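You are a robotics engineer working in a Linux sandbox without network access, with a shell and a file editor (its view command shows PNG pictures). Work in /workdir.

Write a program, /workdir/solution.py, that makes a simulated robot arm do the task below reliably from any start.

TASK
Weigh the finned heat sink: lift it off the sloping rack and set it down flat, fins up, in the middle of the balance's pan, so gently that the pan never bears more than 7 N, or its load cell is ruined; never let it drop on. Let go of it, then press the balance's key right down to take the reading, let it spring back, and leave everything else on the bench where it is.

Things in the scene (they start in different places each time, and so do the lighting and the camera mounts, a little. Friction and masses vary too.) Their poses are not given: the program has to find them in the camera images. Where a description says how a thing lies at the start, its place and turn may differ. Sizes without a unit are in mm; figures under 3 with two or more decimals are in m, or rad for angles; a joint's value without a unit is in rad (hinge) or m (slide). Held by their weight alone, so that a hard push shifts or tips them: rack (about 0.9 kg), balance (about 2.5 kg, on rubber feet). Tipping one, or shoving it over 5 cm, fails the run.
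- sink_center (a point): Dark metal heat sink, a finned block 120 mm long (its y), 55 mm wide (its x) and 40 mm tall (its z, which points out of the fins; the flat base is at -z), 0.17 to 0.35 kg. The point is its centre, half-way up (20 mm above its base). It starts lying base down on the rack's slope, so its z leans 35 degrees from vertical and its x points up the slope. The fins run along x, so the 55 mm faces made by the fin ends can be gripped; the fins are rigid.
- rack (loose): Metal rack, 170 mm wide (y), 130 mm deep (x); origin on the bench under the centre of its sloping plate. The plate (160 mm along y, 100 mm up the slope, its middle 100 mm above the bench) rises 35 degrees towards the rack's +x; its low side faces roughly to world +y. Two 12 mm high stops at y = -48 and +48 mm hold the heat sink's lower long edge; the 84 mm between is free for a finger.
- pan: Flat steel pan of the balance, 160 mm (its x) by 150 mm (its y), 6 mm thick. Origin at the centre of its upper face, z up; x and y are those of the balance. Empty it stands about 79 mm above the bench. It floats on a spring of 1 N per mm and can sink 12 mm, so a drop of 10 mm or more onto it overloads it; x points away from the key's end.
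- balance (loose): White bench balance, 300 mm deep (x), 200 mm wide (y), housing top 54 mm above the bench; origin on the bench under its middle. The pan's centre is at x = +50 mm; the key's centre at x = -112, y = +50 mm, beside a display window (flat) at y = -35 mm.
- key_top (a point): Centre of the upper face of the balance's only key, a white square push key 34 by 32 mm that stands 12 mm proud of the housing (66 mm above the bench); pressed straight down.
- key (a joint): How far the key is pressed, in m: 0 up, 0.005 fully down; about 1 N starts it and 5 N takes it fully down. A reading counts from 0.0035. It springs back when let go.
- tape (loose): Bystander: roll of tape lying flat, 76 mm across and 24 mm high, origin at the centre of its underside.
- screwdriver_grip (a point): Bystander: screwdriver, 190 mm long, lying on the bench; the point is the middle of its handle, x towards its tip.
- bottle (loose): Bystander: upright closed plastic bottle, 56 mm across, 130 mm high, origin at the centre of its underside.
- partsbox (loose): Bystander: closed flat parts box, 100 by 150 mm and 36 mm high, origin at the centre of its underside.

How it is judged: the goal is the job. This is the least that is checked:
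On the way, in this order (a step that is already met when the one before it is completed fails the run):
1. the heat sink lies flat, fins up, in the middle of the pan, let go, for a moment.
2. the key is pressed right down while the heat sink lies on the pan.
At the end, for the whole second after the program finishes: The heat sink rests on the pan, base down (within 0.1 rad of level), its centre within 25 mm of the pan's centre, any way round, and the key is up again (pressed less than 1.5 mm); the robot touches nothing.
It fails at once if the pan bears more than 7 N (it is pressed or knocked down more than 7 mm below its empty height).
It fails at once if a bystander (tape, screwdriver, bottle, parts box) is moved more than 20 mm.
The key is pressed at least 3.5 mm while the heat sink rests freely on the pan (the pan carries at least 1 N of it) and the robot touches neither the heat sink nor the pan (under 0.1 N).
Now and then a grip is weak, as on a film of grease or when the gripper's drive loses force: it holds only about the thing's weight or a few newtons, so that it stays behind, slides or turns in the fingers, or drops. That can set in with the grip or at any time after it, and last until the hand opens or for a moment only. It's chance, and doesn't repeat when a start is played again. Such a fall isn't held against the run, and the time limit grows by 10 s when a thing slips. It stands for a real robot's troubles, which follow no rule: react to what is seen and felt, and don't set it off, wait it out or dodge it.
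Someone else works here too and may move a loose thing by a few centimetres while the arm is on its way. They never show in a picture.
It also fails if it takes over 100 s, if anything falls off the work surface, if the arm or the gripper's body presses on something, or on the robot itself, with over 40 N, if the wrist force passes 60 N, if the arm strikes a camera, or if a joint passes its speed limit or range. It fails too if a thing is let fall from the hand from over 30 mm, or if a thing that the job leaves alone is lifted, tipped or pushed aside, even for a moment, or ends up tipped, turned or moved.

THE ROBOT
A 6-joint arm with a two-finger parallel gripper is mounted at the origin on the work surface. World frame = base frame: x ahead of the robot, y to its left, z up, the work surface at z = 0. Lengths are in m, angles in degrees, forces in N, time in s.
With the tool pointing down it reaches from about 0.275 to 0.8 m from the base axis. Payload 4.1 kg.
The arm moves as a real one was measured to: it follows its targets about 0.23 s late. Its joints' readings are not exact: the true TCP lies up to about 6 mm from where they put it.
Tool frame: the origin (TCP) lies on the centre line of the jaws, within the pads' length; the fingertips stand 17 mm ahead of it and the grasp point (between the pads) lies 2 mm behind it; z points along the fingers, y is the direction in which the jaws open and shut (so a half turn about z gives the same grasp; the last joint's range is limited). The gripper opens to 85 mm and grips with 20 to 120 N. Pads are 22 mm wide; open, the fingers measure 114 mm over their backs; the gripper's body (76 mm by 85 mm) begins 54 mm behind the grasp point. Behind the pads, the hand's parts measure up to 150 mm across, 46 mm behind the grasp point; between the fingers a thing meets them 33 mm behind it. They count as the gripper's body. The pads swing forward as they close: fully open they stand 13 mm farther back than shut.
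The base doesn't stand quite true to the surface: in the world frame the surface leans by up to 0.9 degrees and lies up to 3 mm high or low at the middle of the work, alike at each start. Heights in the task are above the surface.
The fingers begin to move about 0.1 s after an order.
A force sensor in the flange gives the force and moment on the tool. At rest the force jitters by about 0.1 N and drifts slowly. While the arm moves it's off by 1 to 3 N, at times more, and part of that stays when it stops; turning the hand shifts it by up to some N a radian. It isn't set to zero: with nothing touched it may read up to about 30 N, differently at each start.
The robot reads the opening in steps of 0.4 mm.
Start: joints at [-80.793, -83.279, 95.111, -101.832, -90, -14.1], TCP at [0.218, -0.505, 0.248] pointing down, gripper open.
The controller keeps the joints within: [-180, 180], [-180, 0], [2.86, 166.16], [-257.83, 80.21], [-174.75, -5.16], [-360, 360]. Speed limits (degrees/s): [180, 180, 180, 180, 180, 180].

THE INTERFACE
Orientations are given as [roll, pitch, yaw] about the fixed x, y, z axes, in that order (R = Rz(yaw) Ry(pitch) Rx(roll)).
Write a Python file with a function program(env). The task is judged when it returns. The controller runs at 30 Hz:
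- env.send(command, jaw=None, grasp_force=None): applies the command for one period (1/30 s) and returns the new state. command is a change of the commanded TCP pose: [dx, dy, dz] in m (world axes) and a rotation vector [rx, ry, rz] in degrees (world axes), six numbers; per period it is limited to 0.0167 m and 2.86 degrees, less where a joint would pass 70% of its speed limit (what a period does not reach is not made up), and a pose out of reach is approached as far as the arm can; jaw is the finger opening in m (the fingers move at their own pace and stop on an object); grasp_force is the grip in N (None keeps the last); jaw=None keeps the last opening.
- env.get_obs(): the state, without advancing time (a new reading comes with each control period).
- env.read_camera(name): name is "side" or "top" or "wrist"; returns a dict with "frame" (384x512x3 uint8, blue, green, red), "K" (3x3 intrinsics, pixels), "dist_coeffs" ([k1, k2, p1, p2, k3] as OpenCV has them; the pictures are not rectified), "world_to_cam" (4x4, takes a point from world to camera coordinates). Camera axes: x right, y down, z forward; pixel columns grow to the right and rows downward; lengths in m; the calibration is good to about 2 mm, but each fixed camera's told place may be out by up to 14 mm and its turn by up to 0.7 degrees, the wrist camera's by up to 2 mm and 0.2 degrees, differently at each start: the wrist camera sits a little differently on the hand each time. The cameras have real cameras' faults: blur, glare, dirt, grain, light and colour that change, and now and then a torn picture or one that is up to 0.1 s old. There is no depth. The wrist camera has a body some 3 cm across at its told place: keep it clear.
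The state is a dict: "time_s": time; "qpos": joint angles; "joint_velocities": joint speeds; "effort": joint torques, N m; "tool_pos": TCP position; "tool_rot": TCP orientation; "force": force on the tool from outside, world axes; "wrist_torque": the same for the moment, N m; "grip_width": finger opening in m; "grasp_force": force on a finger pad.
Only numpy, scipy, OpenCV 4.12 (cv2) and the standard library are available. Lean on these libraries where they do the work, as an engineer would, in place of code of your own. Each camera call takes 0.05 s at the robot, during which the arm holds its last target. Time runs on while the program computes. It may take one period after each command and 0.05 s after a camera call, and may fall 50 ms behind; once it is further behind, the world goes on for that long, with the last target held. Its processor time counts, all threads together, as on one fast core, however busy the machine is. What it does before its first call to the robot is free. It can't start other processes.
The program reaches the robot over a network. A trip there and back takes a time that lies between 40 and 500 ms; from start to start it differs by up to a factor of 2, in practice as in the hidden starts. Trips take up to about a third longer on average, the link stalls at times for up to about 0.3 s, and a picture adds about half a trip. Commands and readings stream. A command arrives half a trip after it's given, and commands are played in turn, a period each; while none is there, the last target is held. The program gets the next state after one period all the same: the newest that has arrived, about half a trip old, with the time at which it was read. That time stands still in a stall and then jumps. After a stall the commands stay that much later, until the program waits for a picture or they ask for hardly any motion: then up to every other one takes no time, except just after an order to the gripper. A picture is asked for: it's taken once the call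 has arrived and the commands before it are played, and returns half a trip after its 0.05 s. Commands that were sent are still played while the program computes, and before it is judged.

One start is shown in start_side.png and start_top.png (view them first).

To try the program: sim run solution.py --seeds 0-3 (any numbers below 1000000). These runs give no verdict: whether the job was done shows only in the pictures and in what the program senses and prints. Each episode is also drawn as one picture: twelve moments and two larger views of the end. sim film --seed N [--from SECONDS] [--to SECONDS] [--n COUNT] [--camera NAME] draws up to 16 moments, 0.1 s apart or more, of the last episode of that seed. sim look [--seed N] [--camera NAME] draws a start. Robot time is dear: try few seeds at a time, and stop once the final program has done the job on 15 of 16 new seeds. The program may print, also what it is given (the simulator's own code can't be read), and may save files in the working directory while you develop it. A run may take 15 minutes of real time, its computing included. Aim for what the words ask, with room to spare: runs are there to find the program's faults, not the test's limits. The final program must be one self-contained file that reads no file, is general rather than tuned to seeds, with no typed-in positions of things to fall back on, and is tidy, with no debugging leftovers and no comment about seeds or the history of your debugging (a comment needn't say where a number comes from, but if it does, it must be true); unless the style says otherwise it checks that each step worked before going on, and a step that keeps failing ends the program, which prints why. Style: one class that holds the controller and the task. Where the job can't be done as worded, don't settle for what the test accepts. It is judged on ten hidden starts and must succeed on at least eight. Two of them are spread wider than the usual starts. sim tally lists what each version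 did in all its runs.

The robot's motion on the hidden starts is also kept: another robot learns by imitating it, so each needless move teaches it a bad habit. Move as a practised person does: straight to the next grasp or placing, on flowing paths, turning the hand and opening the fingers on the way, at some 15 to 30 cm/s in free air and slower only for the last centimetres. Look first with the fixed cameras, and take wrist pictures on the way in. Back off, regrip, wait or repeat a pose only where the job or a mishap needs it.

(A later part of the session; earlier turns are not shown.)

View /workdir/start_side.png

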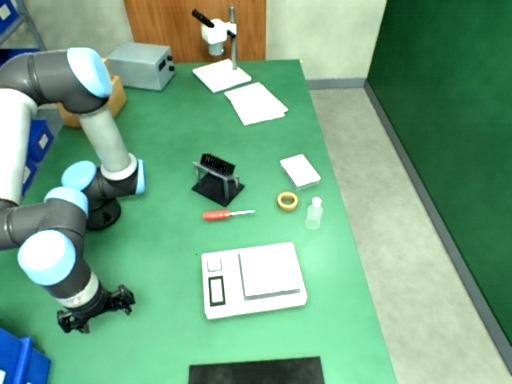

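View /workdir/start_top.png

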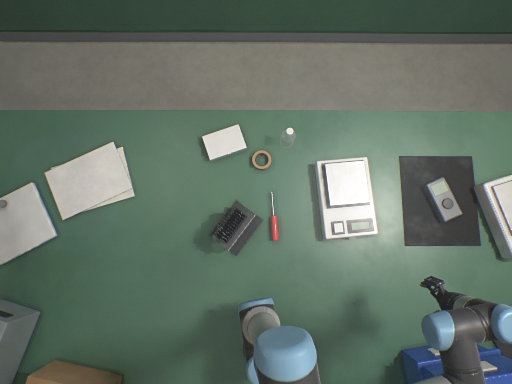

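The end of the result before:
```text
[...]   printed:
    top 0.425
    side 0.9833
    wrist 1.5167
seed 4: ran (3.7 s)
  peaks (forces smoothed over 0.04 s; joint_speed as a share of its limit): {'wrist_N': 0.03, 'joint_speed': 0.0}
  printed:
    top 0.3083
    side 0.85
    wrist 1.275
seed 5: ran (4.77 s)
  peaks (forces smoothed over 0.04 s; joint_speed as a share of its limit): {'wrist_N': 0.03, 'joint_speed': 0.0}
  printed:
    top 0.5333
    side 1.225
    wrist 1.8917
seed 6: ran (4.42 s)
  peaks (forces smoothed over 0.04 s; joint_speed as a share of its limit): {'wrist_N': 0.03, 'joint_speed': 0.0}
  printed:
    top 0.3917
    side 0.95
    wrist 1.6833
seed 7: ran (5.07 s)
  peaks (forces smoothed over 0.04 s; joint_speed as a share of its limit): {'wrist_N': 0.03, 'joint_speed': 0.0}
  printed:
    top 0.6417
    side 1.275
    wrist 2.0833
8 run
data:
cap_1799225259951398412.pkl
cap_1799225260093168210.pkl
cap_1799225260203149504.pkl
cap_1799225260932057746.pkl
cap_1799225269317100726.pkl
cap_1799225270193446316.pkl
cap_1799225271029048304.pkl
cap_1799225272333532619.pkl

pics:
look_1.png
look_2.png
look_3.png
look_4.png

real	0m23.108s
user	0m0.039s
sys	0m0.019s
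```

```bash
cd /workdir; cat > m.py <<'E'
import pickle,glob,cv2,numpy as np
from scipy.spatial.transform import Rotation as R
np.set_printoptions(precision=4,suppress=True)
D=[pickle.load(open(f,'rb')) for f in sorted(glob.glob('data/cap*'))]
for n,sl in (('top',np.s_[90:290,130:430]),('side',np.s_[130:350,130:400])):
    ims=[cv2.resize(d[n]['frame'][sl],None,fx=2,fy=2,interpolation=cv2.INTER_CUBIC) for d in D]
    ims.append(ims[0]*0)
    cv2.imwrite(f'pics/m_{n}.png',np.vstack([np.hstack(ims[i:i+3]) for i in (0,3,6)]))
for d in D:
    o=d['obs'];T=np.eye(4);T[:3,:3]=R.from_euler('xyz',o['tool_rot'],degrees=True).as_matrix();T[:3,3]=o['tool_pos']
    C=np.linalg.inv(T)@np.linalg.inv(d['wrist']['world_to_cam'])
    print(C[:3,3],R.from_matrix(C[:3,:3]).as_euler('xyz',degrees=True),np.linalg.inv(d['top']['world_to_cam'])[:3,3],np.linalg.inv(d['side']['world_to_cam'])[:3,3])
print(C)
E
python3 m.py
```

View /workdir/pics/m_top.png

View /workdir/pics/m_side.png

```text
[ 0.0657 -0.0095 -0.1273] [-15.0747   0.0342  89.9858] [0.3946 0.0229 1.2411] [ 0.5524 -0.7988  1.012 ]
[ 0.0657 -0.0095 -0.1273] [-15.0732   0.0339  89.9858] [0.4132 0.0361 1.2551] [ 0.551  -0.7899  1.0352]
[ 0.0657 -0.0096 -0.1273] [-15.074    0.0344  89.9872] [0.4219 0.0093 1.2262] [ 0.5525 -0.8124  0.9967]
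[ 0.0657 -0.0095 -0.1273] [-15.0752   0.0362  89.9865] [0.4253 0.0198 1.2543] [ 0.5319 -0.7808  1.0012]
[ 0.0657 -0.0095 -0.1273] [-15.0735   0.0352  89.9858] [0.3973 0.0087 1.241 ] [ 0.5677 -0.8287  1.0268]
[ 0.0657 -0.0096 -0.1273] [-15.0757   0.0325  89.9838] [0.4324 0.0082 1.2389] [ 0.5495 -0.8042  1.0162]
[ 0.0657 -0.0095 -0.1273] [-15.0775   0.0342  89.9879] [0.4087 0.0321 1.2308] [ 0.5311 -0.8029  1.0221]
[ 0.0657 -0.0096 -0.1273] [-15.0769   0.0344  89.9865] [0.3893 0.0092 1.2272] [ 0.5323 -0.8121  1.0221]
[[ 0.0002 -0.9656 -0.2601  0.0657]
 [ 1.      0.0001  0.0006 -0.0096]
 [-0.0006 -0.2601  0.9656 -0.1273]
 [ 0.      0.      0.      1.    ]]
```

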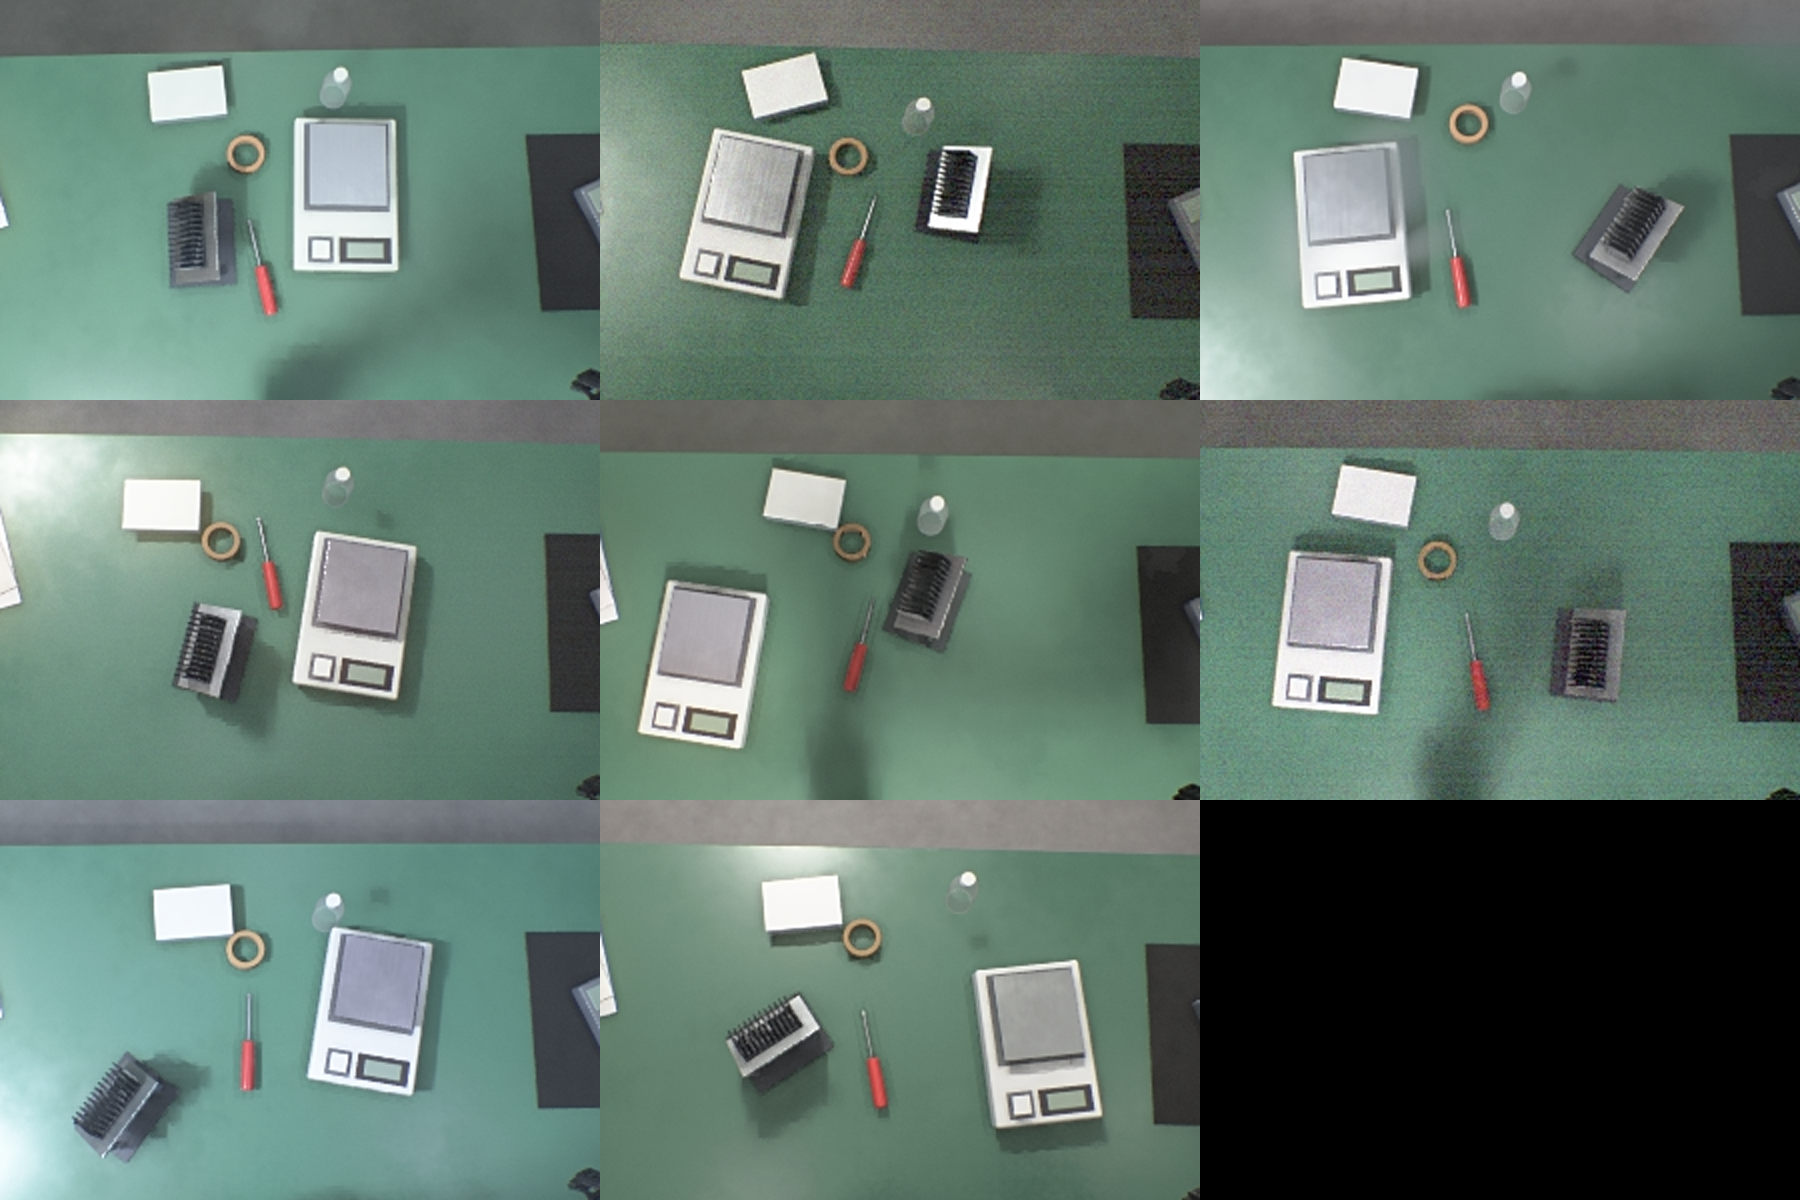

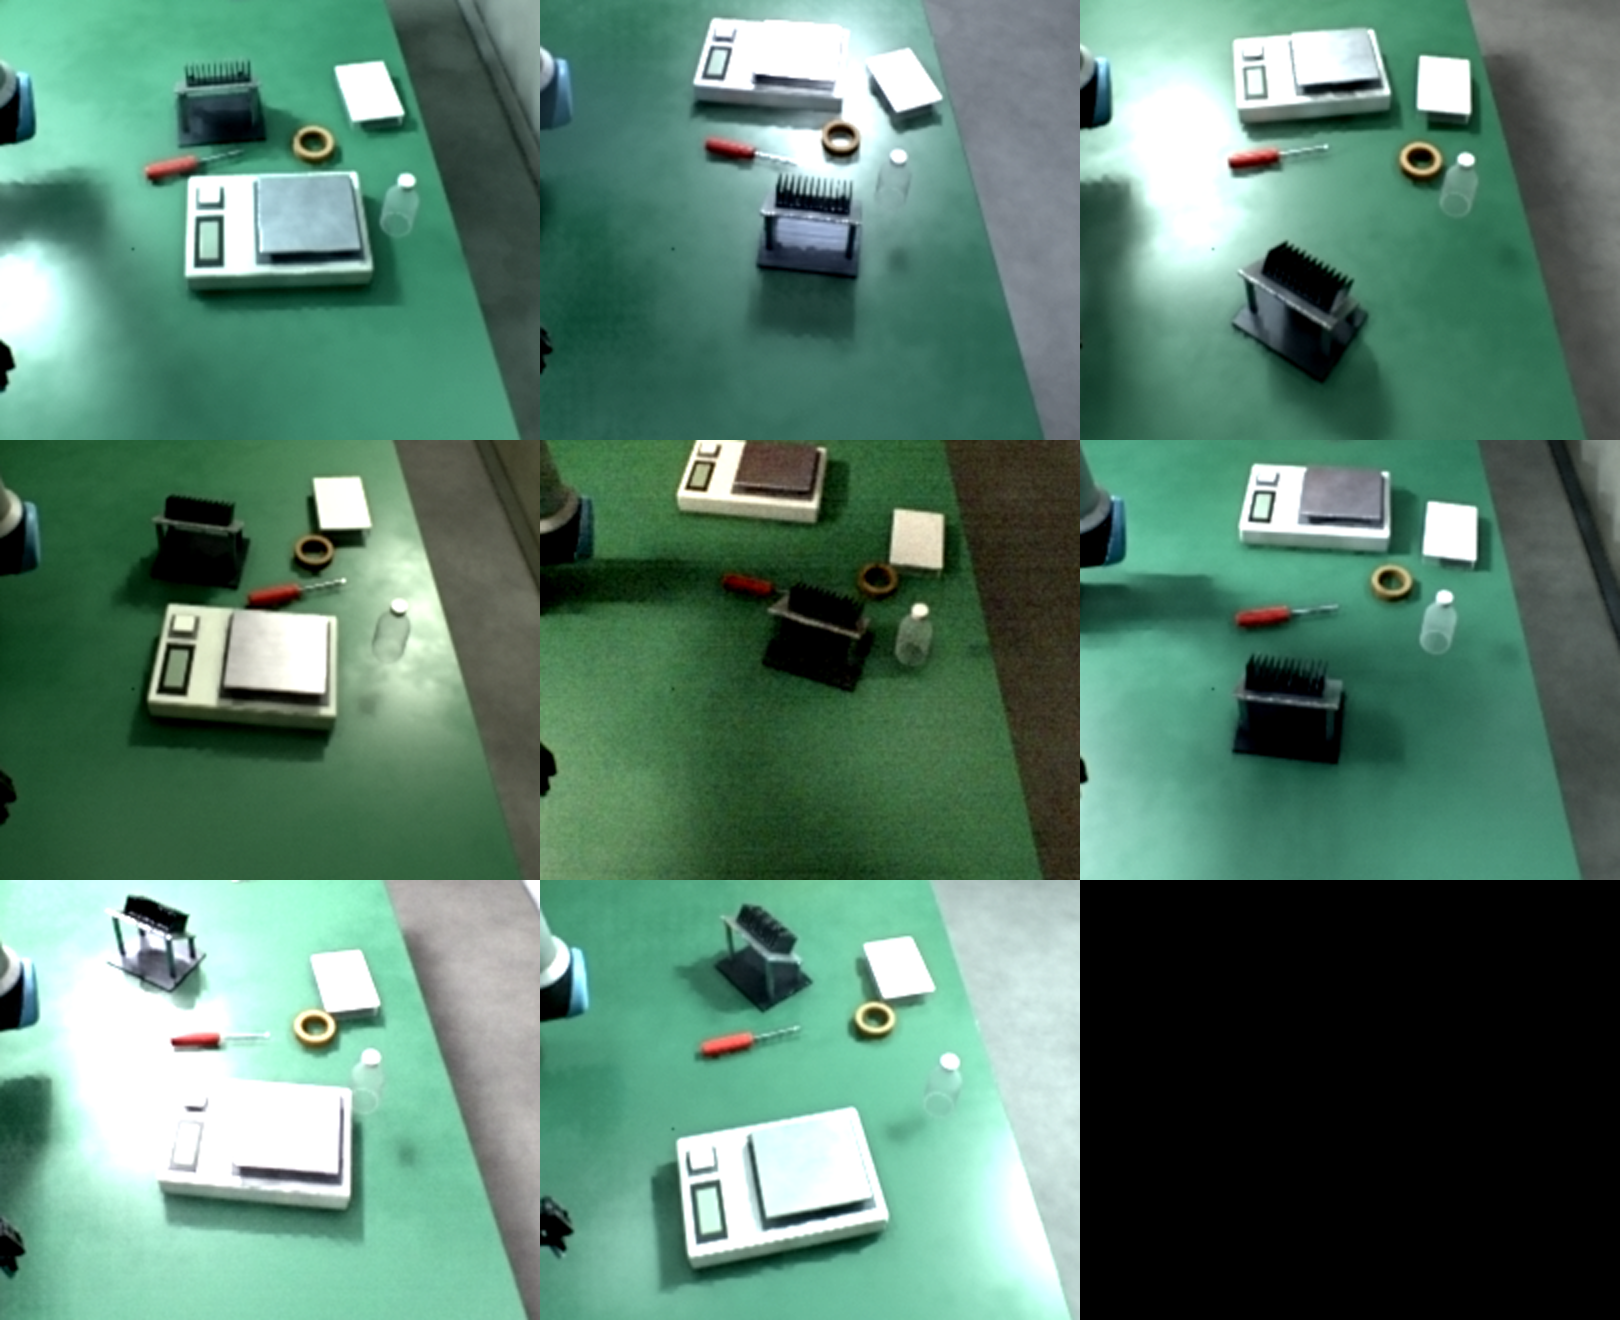

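```bash
cd /workdir; cat > ex1.py <<'E'
import numpy as np, pickle, time, cv2
from scipy.spatial.transform import Rotation as R
def ortho(c,z,res=0.004):
    xs=np.arange(0.25,0.85,res); ys=np.arange(-0.45,0.5,res)
    X,Y=np.meshgrid(xs,ys,indexing='ij'); P=np.stack([X,Y,X*0+z],-1).reshape(-1,3)
    T=c['world_to_cam']; uv=cv2.projectPoints(P,cv2.Rodrigues(T[:3,:3])[0],T[:3,3],c['K'],c['dist_coeffs'])[0].reshape(*X.shape,2).astype('f4')
    return cv2.remap(c['frame'],uv,None,cv2.INTER_LINEAR),X,Y
def program(env):
    o=env.get_obs(); st={'p':o['tool_pos'].copy(),'r':R.from_euler('xyz',o['tool_rot'],degrees=True)}
    log=[];pics=[]
    def go(p,r,jaw=None,v=0.2):
        p=np.array(p);dp=p-st['p'];dr=(r*st['r'].inv()).as_rotvec(degrees=True)
        n=int(30*max(np.linalg.norm(dp)/v,np.linalg.norm(dr)/40,0.5));s=np.linspace(0,1,n+1);s=s**3*(10-15*s+6*s*s)
        for d in np.diff(s):
            st['p']=st['p']+dp*d; log.append((st['p'],env.send(np.r_[dp*d,dr*d],jaw=jaw)))
        st['r']=r
    def pic(n='wrist',w=12):
        for i in range(w): log.append((st['p'],env.send(np.zeros(6))))
        c=env.read_camera(n);c['obs']=env.get_obs();c['name']=n;pics.append(c);return c
    top=pic('top',0);pic('side',0)
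    im,X,Y=ortho(top,0.1);g=cv2.blur(im[...,1].astype('f4'),(20,20));g[(Y<-0.35)|(X<0.33)]=255;i=g.argmin();rk=np.array([X.flat[i],Y.flat[i],0.12])
    im,X,Y=ortho(top,0.06);g=cv2.blur(im[...,2].astype('f4'),(50,72));g[(Y<-0.35)|(X<0.33)]=0;i=g.argmax();bl=np.array([X.flat[i],Y.flat[i],0.06])
    print(rk,bl)
    dn=R.from_euler('x',180,degrees=True)
    def racks():
        for tilt,pit,d in ((0,0,0.15),(-35,0,0.16),(-35,0,0.08),(30,0,0.15),(-20,25,0.13)):
            r=R.from_euler('xy',[tilt,pit],degrees=True)*dn
            go(rk-r.apply([0,0,d]),r);pic()
        go(rk+[0,0,0.15],dn)
    def bals():
        for off,tilt,jaw in (([0,0,0.24],0,.085),([0.03,0,0.12],0,.055),([-0.1,0.05,0.09],0,0),([0,0.12,0.16],-35,.085)):
            go(bl+off,R.from_euler('x',tilt,degrees=True)*dn,jaw);pic()
        go(bl+[0,0,0.22],dn)
    for f in ((racks,bals) if rk[1]<bl[1] else (bals,racks)): f()
    pickle.dump({'log':log,'pics':pics},open('data/ex_%d.pkl'%(rk[1]>bl[1]),'wb'))
E
sim run ex1.py --seeds 0-1; cat > m2.py <<'E'
import pickle,cv2,numpy as np
for k in (0,1):
    d=pickle.load(open(f'data/ex_{k}.pkl','rb'))
    ims=[c['frame'] for c in d['pics'][2:]]
    cv2.imwrite(f'pics/ex{k}.png',np.vstack([np.hstack(ims[i:i+3]) for i in (0,3,6)]))
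E
python3 m2.py
```

View /workdir/pics/ex0.png

View /workdir/pics/ex1.png

```text
seed 0: ran (26.17 s)
  peaks (forces smoothed over 0.04 s; joint_speed as a share of its limit): {'wrist_N': 1.86, 'joint_speed': 0.47}
  printed:
    [ 0.562 -0.322  0.12 ] [0.55  0.206 0.06 ]
seed 1: ran (23.54 s, 0.07 s of it while the program computed)
  peaks (forces smoothed over 0.04 s; joint_speed as a share of its limit): {'wrist_N': 1.48, 'joint_speed': 0.41}
  printed:
    [0.538 0.15  0.12 ] [ 0.59  -0.142  0.06 ]
seed 0 drawn, picture: /workdir/pics/film_10_0.png
seed 1 drawn, picture: /workdir/pics/film_10_1.png
2 run
```

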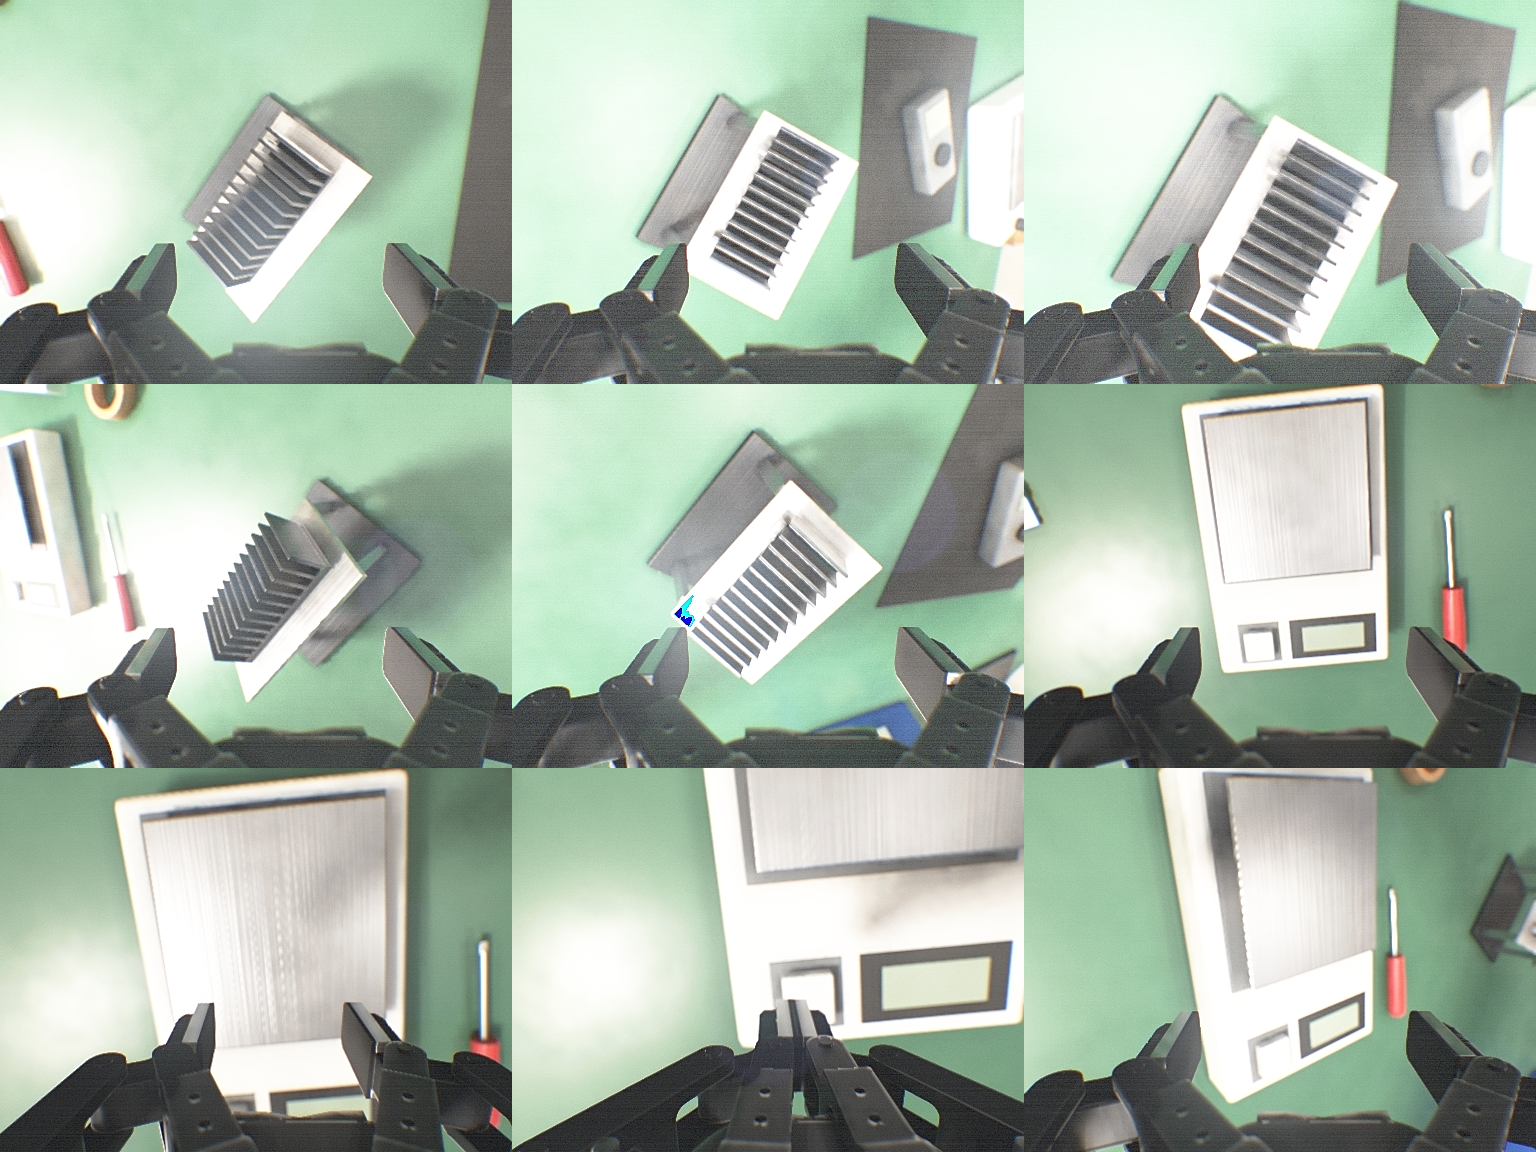

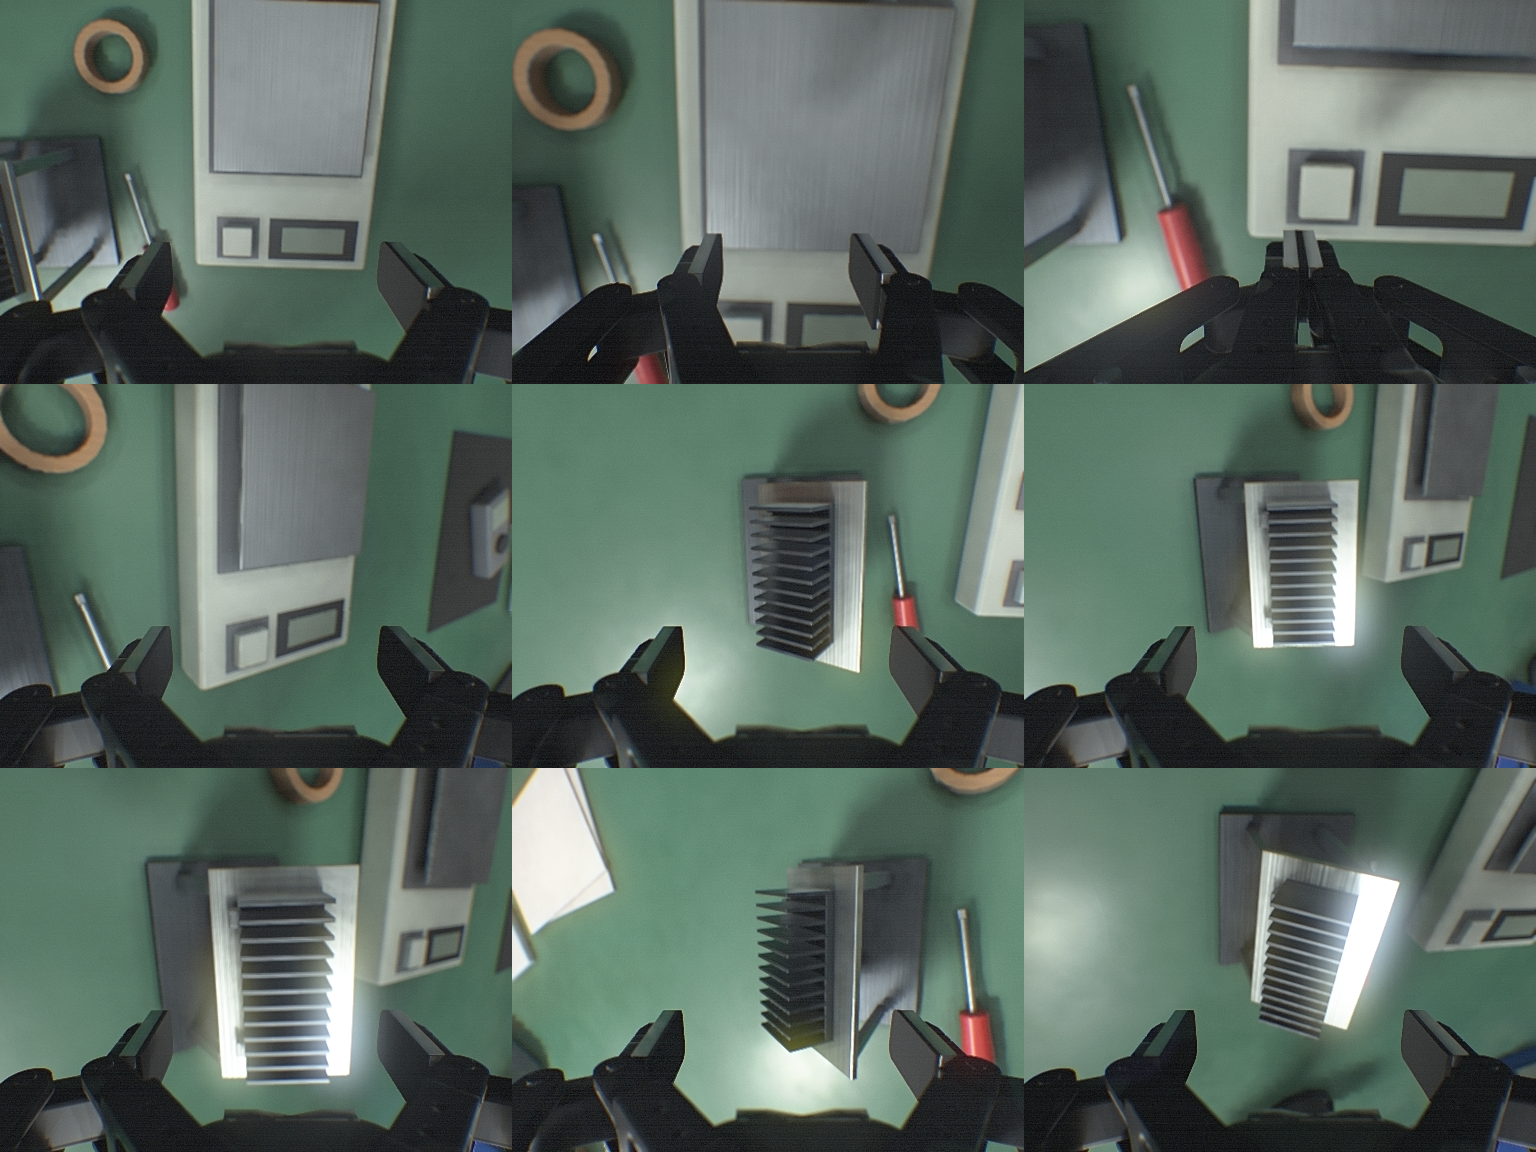

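```bash
cd /workdir; cat > plot.py <<'E'
import cv2,numpy as np
def plot(series,fn,W=1500,H=220):
    out=[]
    for name,t,Y in series:
        Y=np.array(Y,float).reshape(len(t),-1);t=np.array(t);im=np.full((H,W,3),255,'u1');lo,hi=Y.min(),Y.max()+1e-9
        for s in np.arange(np.ceil(t.min()),t.max()):
            x=int((s-t.min())/np.ptp(t)*(W-1));cv2.line(im,(x,0),(x,H),(225,225,225));cv2.putText(im,'%d'%s,(x,H-3),0,.35,(0,0,0))
        for j in range(Y.shape[1]):
            P=np.c_[(t-t.min())/np.ptp(t)*(W-1),H-10-(Y[:,j]-lo)/(hi-lo)*(H-25)].astype('i4')
            cv2.polylines(im,[P],False,[(0,0,255),(0,160,0),(255,0,0),(0,0,0)][j%4],1,16)
        cv2.putText(im,'%s  [%.4f, %.4f]'%(name,lo,hi),(5,12),0,.5,(0,0,0));im[-1]=0;out.append(im)
    cv2.imwrite(fn,np.vstack(out))
E
cat > m3.py <<'E'
import pickle,cv2,numpy as np
from plot import plot
np.set_printoptions(precision=4,suppress=True,linewidth=150)
d=pickle.load(open('data/ex_1.pkl','rb'));L=d['log']
t=[o['time_s'] for _,o in L]
F=np.array([o['force'] for _,o in L])
plot([('pos',t,[o['tool_pos'] for _,o in L]),('err',t,[o['tool_pos']-p for p,o in L]),('F',t,F-F[0]),('Fz',t,F[:,2]),('M',t,[o['wrist_torque'] for _,o in L]),('w',t,[o['grip_width'] for _,o in L])],'pics/p.png')
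for c in d['pics'][2:]:
    i=np.searchsorted(t,c['obs']['time_s']);print(c['obs']['time_s'],c['obs']['tool_pos']-L[i-1][0],c['obs']['qpos'])
P=d['pics'];z=lambda c,x,y:cv2.resize((255*(c['frame'][y:y+250,x:x+250]/255.)**.6).astype('u1'),None,fx=3,fy=3,interpolation=cv2.INTER_CUBIC)
e=pickle.load(open('data/ex_0.pkl','rb'))['pics']
cv2.imwrite('pics/z.png',np.vstack([np.hstack([z(P[8],130,80),z(P[9],200,80)]),np.hstack([z(e[4],150,100),z(e[5],180,80)])]))
E
python3 m3.py
```

View /workdir/pics/p.png

View /workdir/pics/z.png

```text
4.5083 [-0.0001 -0.0001 -0.    ] [-26.2981 -76.3489  79.2146 -92.8659 -89.9995 -26.2857]
6.1917 [-0.      0.      0.0002] [ -25.0625  -69.3462   87.8035 -108.4547  -89.9988  -25.0646]
7.85 [ 0.0002 -0.0001  0.0001] [ -26.2224  -85.6336  113.0187 -117.386   -89.9988  -26.2238]
9.6667 [-0.0001 -0.0001 -0.0001] [  -0.8979  -73.301    94.3992 -111.7247 -124.9435   -1.0966]
12.95 [ 0.     -0.0002  0.    ] [  1.6783 -82.6317  91.1498 -98.5196 -90.0009   1.6776]
14.7667 [-0.     -0.0002 -0.    ] [  24.1632  -66.847    76.384   -83.5812 -121.4673   28.6866]
16.2167 [0.     0.0002 0.0003] [  20.4072  -67.9409   88.4498  -96.7829 -122.5185   24.43  ]
18.775 [ 0.  0. -0.] [-19.9822 -83.9051  97.8197 -92.7683 -62.0011 -22.7689]
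21.0583 [-0.     -0.0001  0.    ] [  11.8472  -53.2053   54.1968  -62.6949 -104.6395   11.0812]
```

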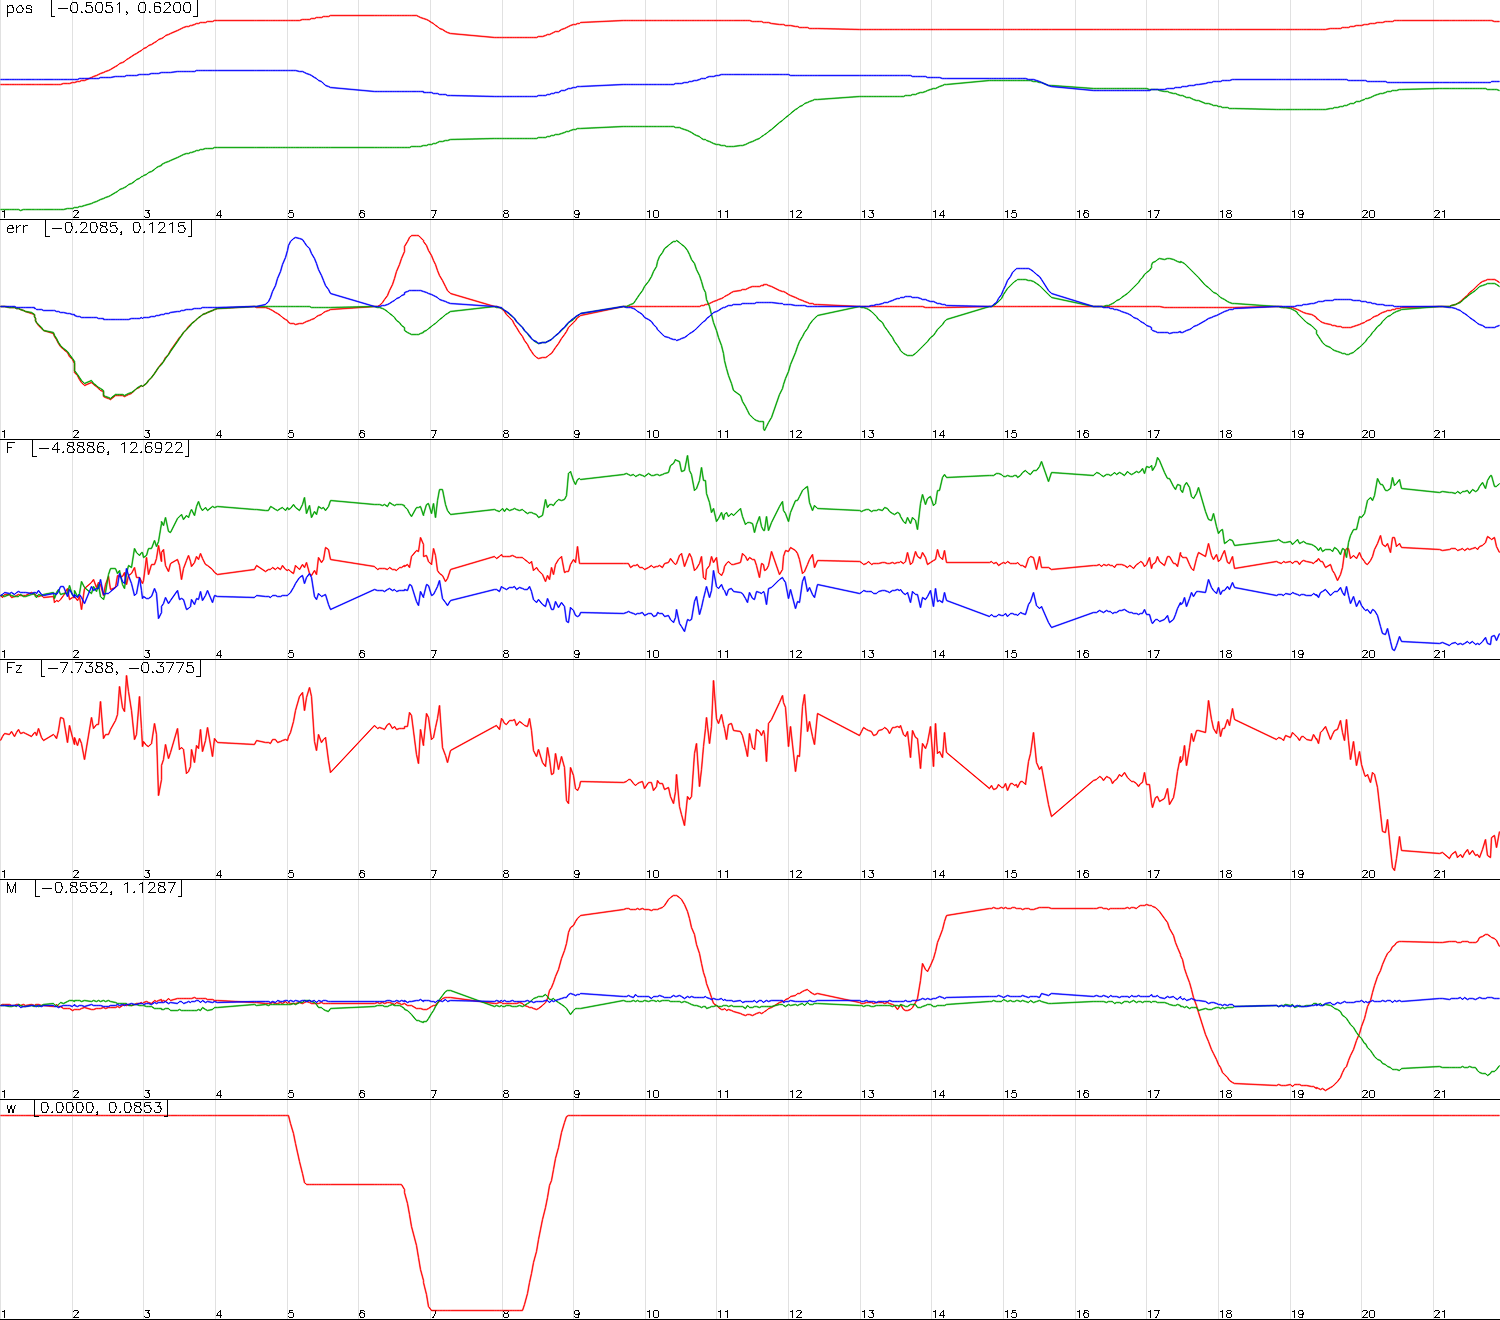

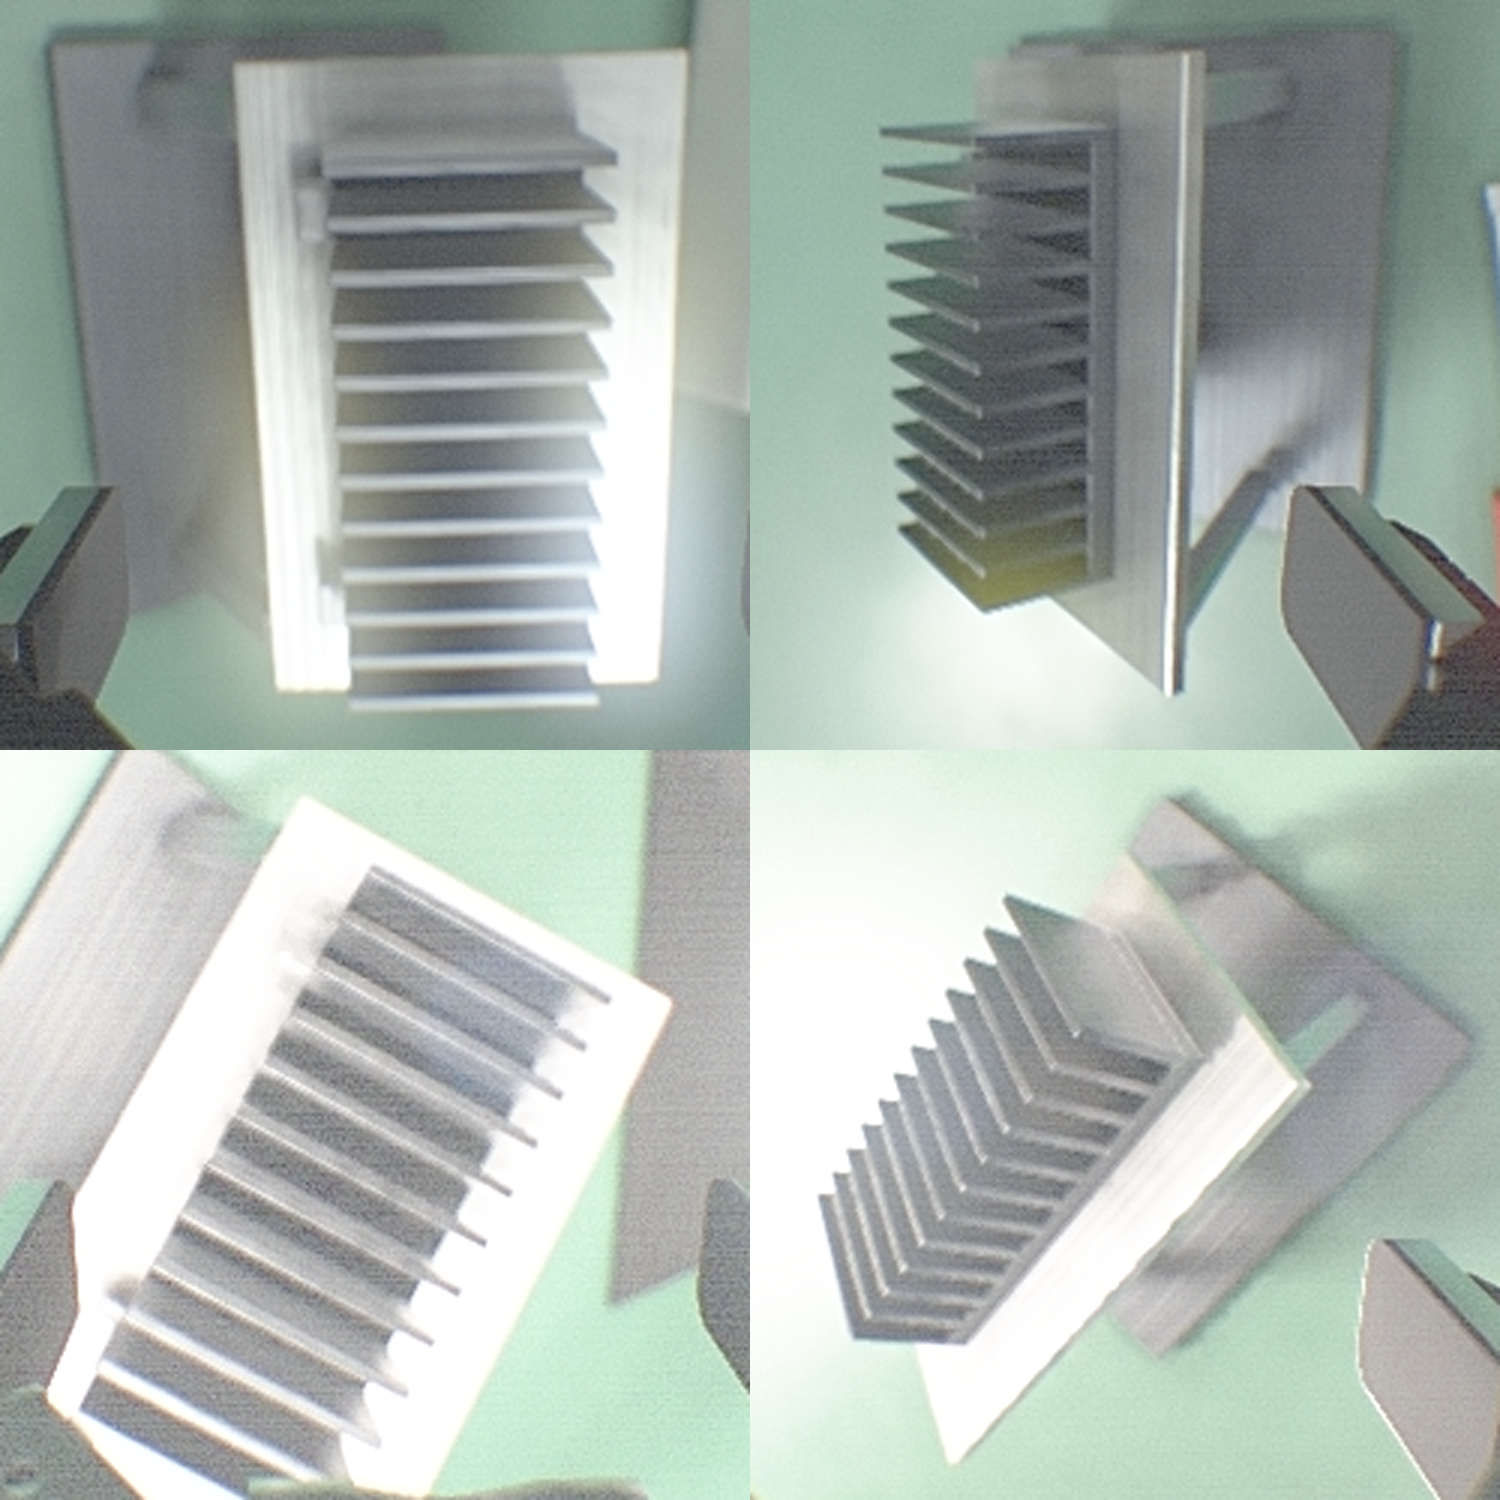

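```bash
cd /workdir; cat > m4.py <<'E'
import pickle,cv2,numpy as np
from scipy.optimize import least_squares
from scipy.spatial.transform import Rotation as R
np.set_printoptions(precision=4,suppress=True,linewidth=150)
P=pickle.load(open('data/ex_1.pkl','rb'))['pics']
def ray(c,uv):
    x=cv2.undistortPoints(np.array([[uv]],float),c['K'],c['dist_coeffs'])[0,0];T=np.linalg.inv(c['world_to_cam']);d=T[:3,:3]@[*x,1];return T[:3,3],d/np.linalg.norm(d)
def tri(*a):
    A=0;b=0
    for c,uv in a:
        o,d=ray(c,uv);M=np.eye(3)-np.outer(d,d);A=A+M;b=b+M@o
    return np.linalg.solve(A,b)
a=lambda x,y:(P[8],(130+x/3-.33,80+y/3-.33)); b=lambda x,y:(P[9],(200+(x-750)/3-.33,80+y/3-.33))
pts={'pl_far_hi':tri(a(686,50),b(1186,52)),'pl_near_hi':tri(a(657,682),b(1168,694)),'pl_far_lo':tri(a(235,63),b(975,60)),
'fin_far_hi':tri(a(617,157),b(975,138)),'fin_far_lo':tri(a(322,168),b(881,132)),'fin_near_hi':tri(a(598,698),b(985,610)),'fin_near_lo':tri(a(351,706),b(899,528)),
'base_far_lo':tri(a(50,42),b(1020,40))}
for k,v in pts.items():print(k,v)
ey=pts['pl_far_hi']-pts['pl_near_hi'];ex=pts['pl_far_hi']-pts['pl_far_lo'];print(np.linalg.norm(ey),np.linalg.norm(ex));c=(pts['pl_near_hi']+pts['pl_far_lo'])/2;print(c)
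ey/=np.linalg.norm(ey);ex/=np.linalg.norm(ex);M=np.array([ex,ey,np.cross(ex,ey)]);print(M)
for k,v in pts.items():print(k,M@(v-c))
def ortho(c,z,x0,y0,res=0.0005):
    X,Y=np.meshgrid(x0-np.arange(720)*res,y0-np.arange(500)*res,indexing='ij'); Q=np.stack([X,Y,X*0+z],-1).reshape(-1,3)
    T=c['world_to_cam']; uv=cv2.projectPoints(Q,cv2.Rodrigues(T[:3,:3])[0],T[:3,3],c['K'],c['dist_coeffs'])[0].reshape(*X.shape,2).astype('f4')
    return cv2.remap(c['frame'],uv,None,cv2.INTER_CUBIC)
cv2.imwrite('pics/z.png',np.vstack([np.hstack([ortho(P[i],.054,.77,-.02) for i in (2,3)]),np.hstack([ortho(P[i],.054,.77,-.02) for i in (4,5)])]))
E
python3 m4.py
```

View /workdir/pics/z.png

```text
pl_far_hi [0.6027 0.086  0.1313]
pl_near_hi [0.4417 0.0797 0.1321]
pl_far_lo [0.5996 0.1673 0.0729]
fin_far_hi [0.5833 0.1278 0.1507]
fin_far_lo [0.5808 0.1731 0.1182]
fin_near_hi [0.4639 0.1231 0.1506]
fin_near_lo [0.4621 0.1679 0.1187]
base_far_lo [0.6053 0.1852 0.0007]
0.16116069069235456 0.10024163970354744
[0.5207 0.1235 0.1025]
[[ 0.0306 -0.8119  0.583 ]
 [ 0.9992  0.0387 -0.0047]
 [-0.0187  0.5827  0.8124]]
pl_far_hi [0.0498 0.0804 0.    ]
pl_near_hi [ 0.0504 -0.0808  0.    ]
pl_far_lo [-0.0504  0.0808  0.    ]
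fin_far_hi [0.0265 0.0625 0.0405]
fin_far_lo [-0.0293  0.0619  0.0405]
fin_near_hi [ 0.0266 -0.057   0.0399]
fin_near_lo [-0.0284 -0.0569  0.0401]
base_far_lo [-0.1068  0.0874 -0.0483]
```

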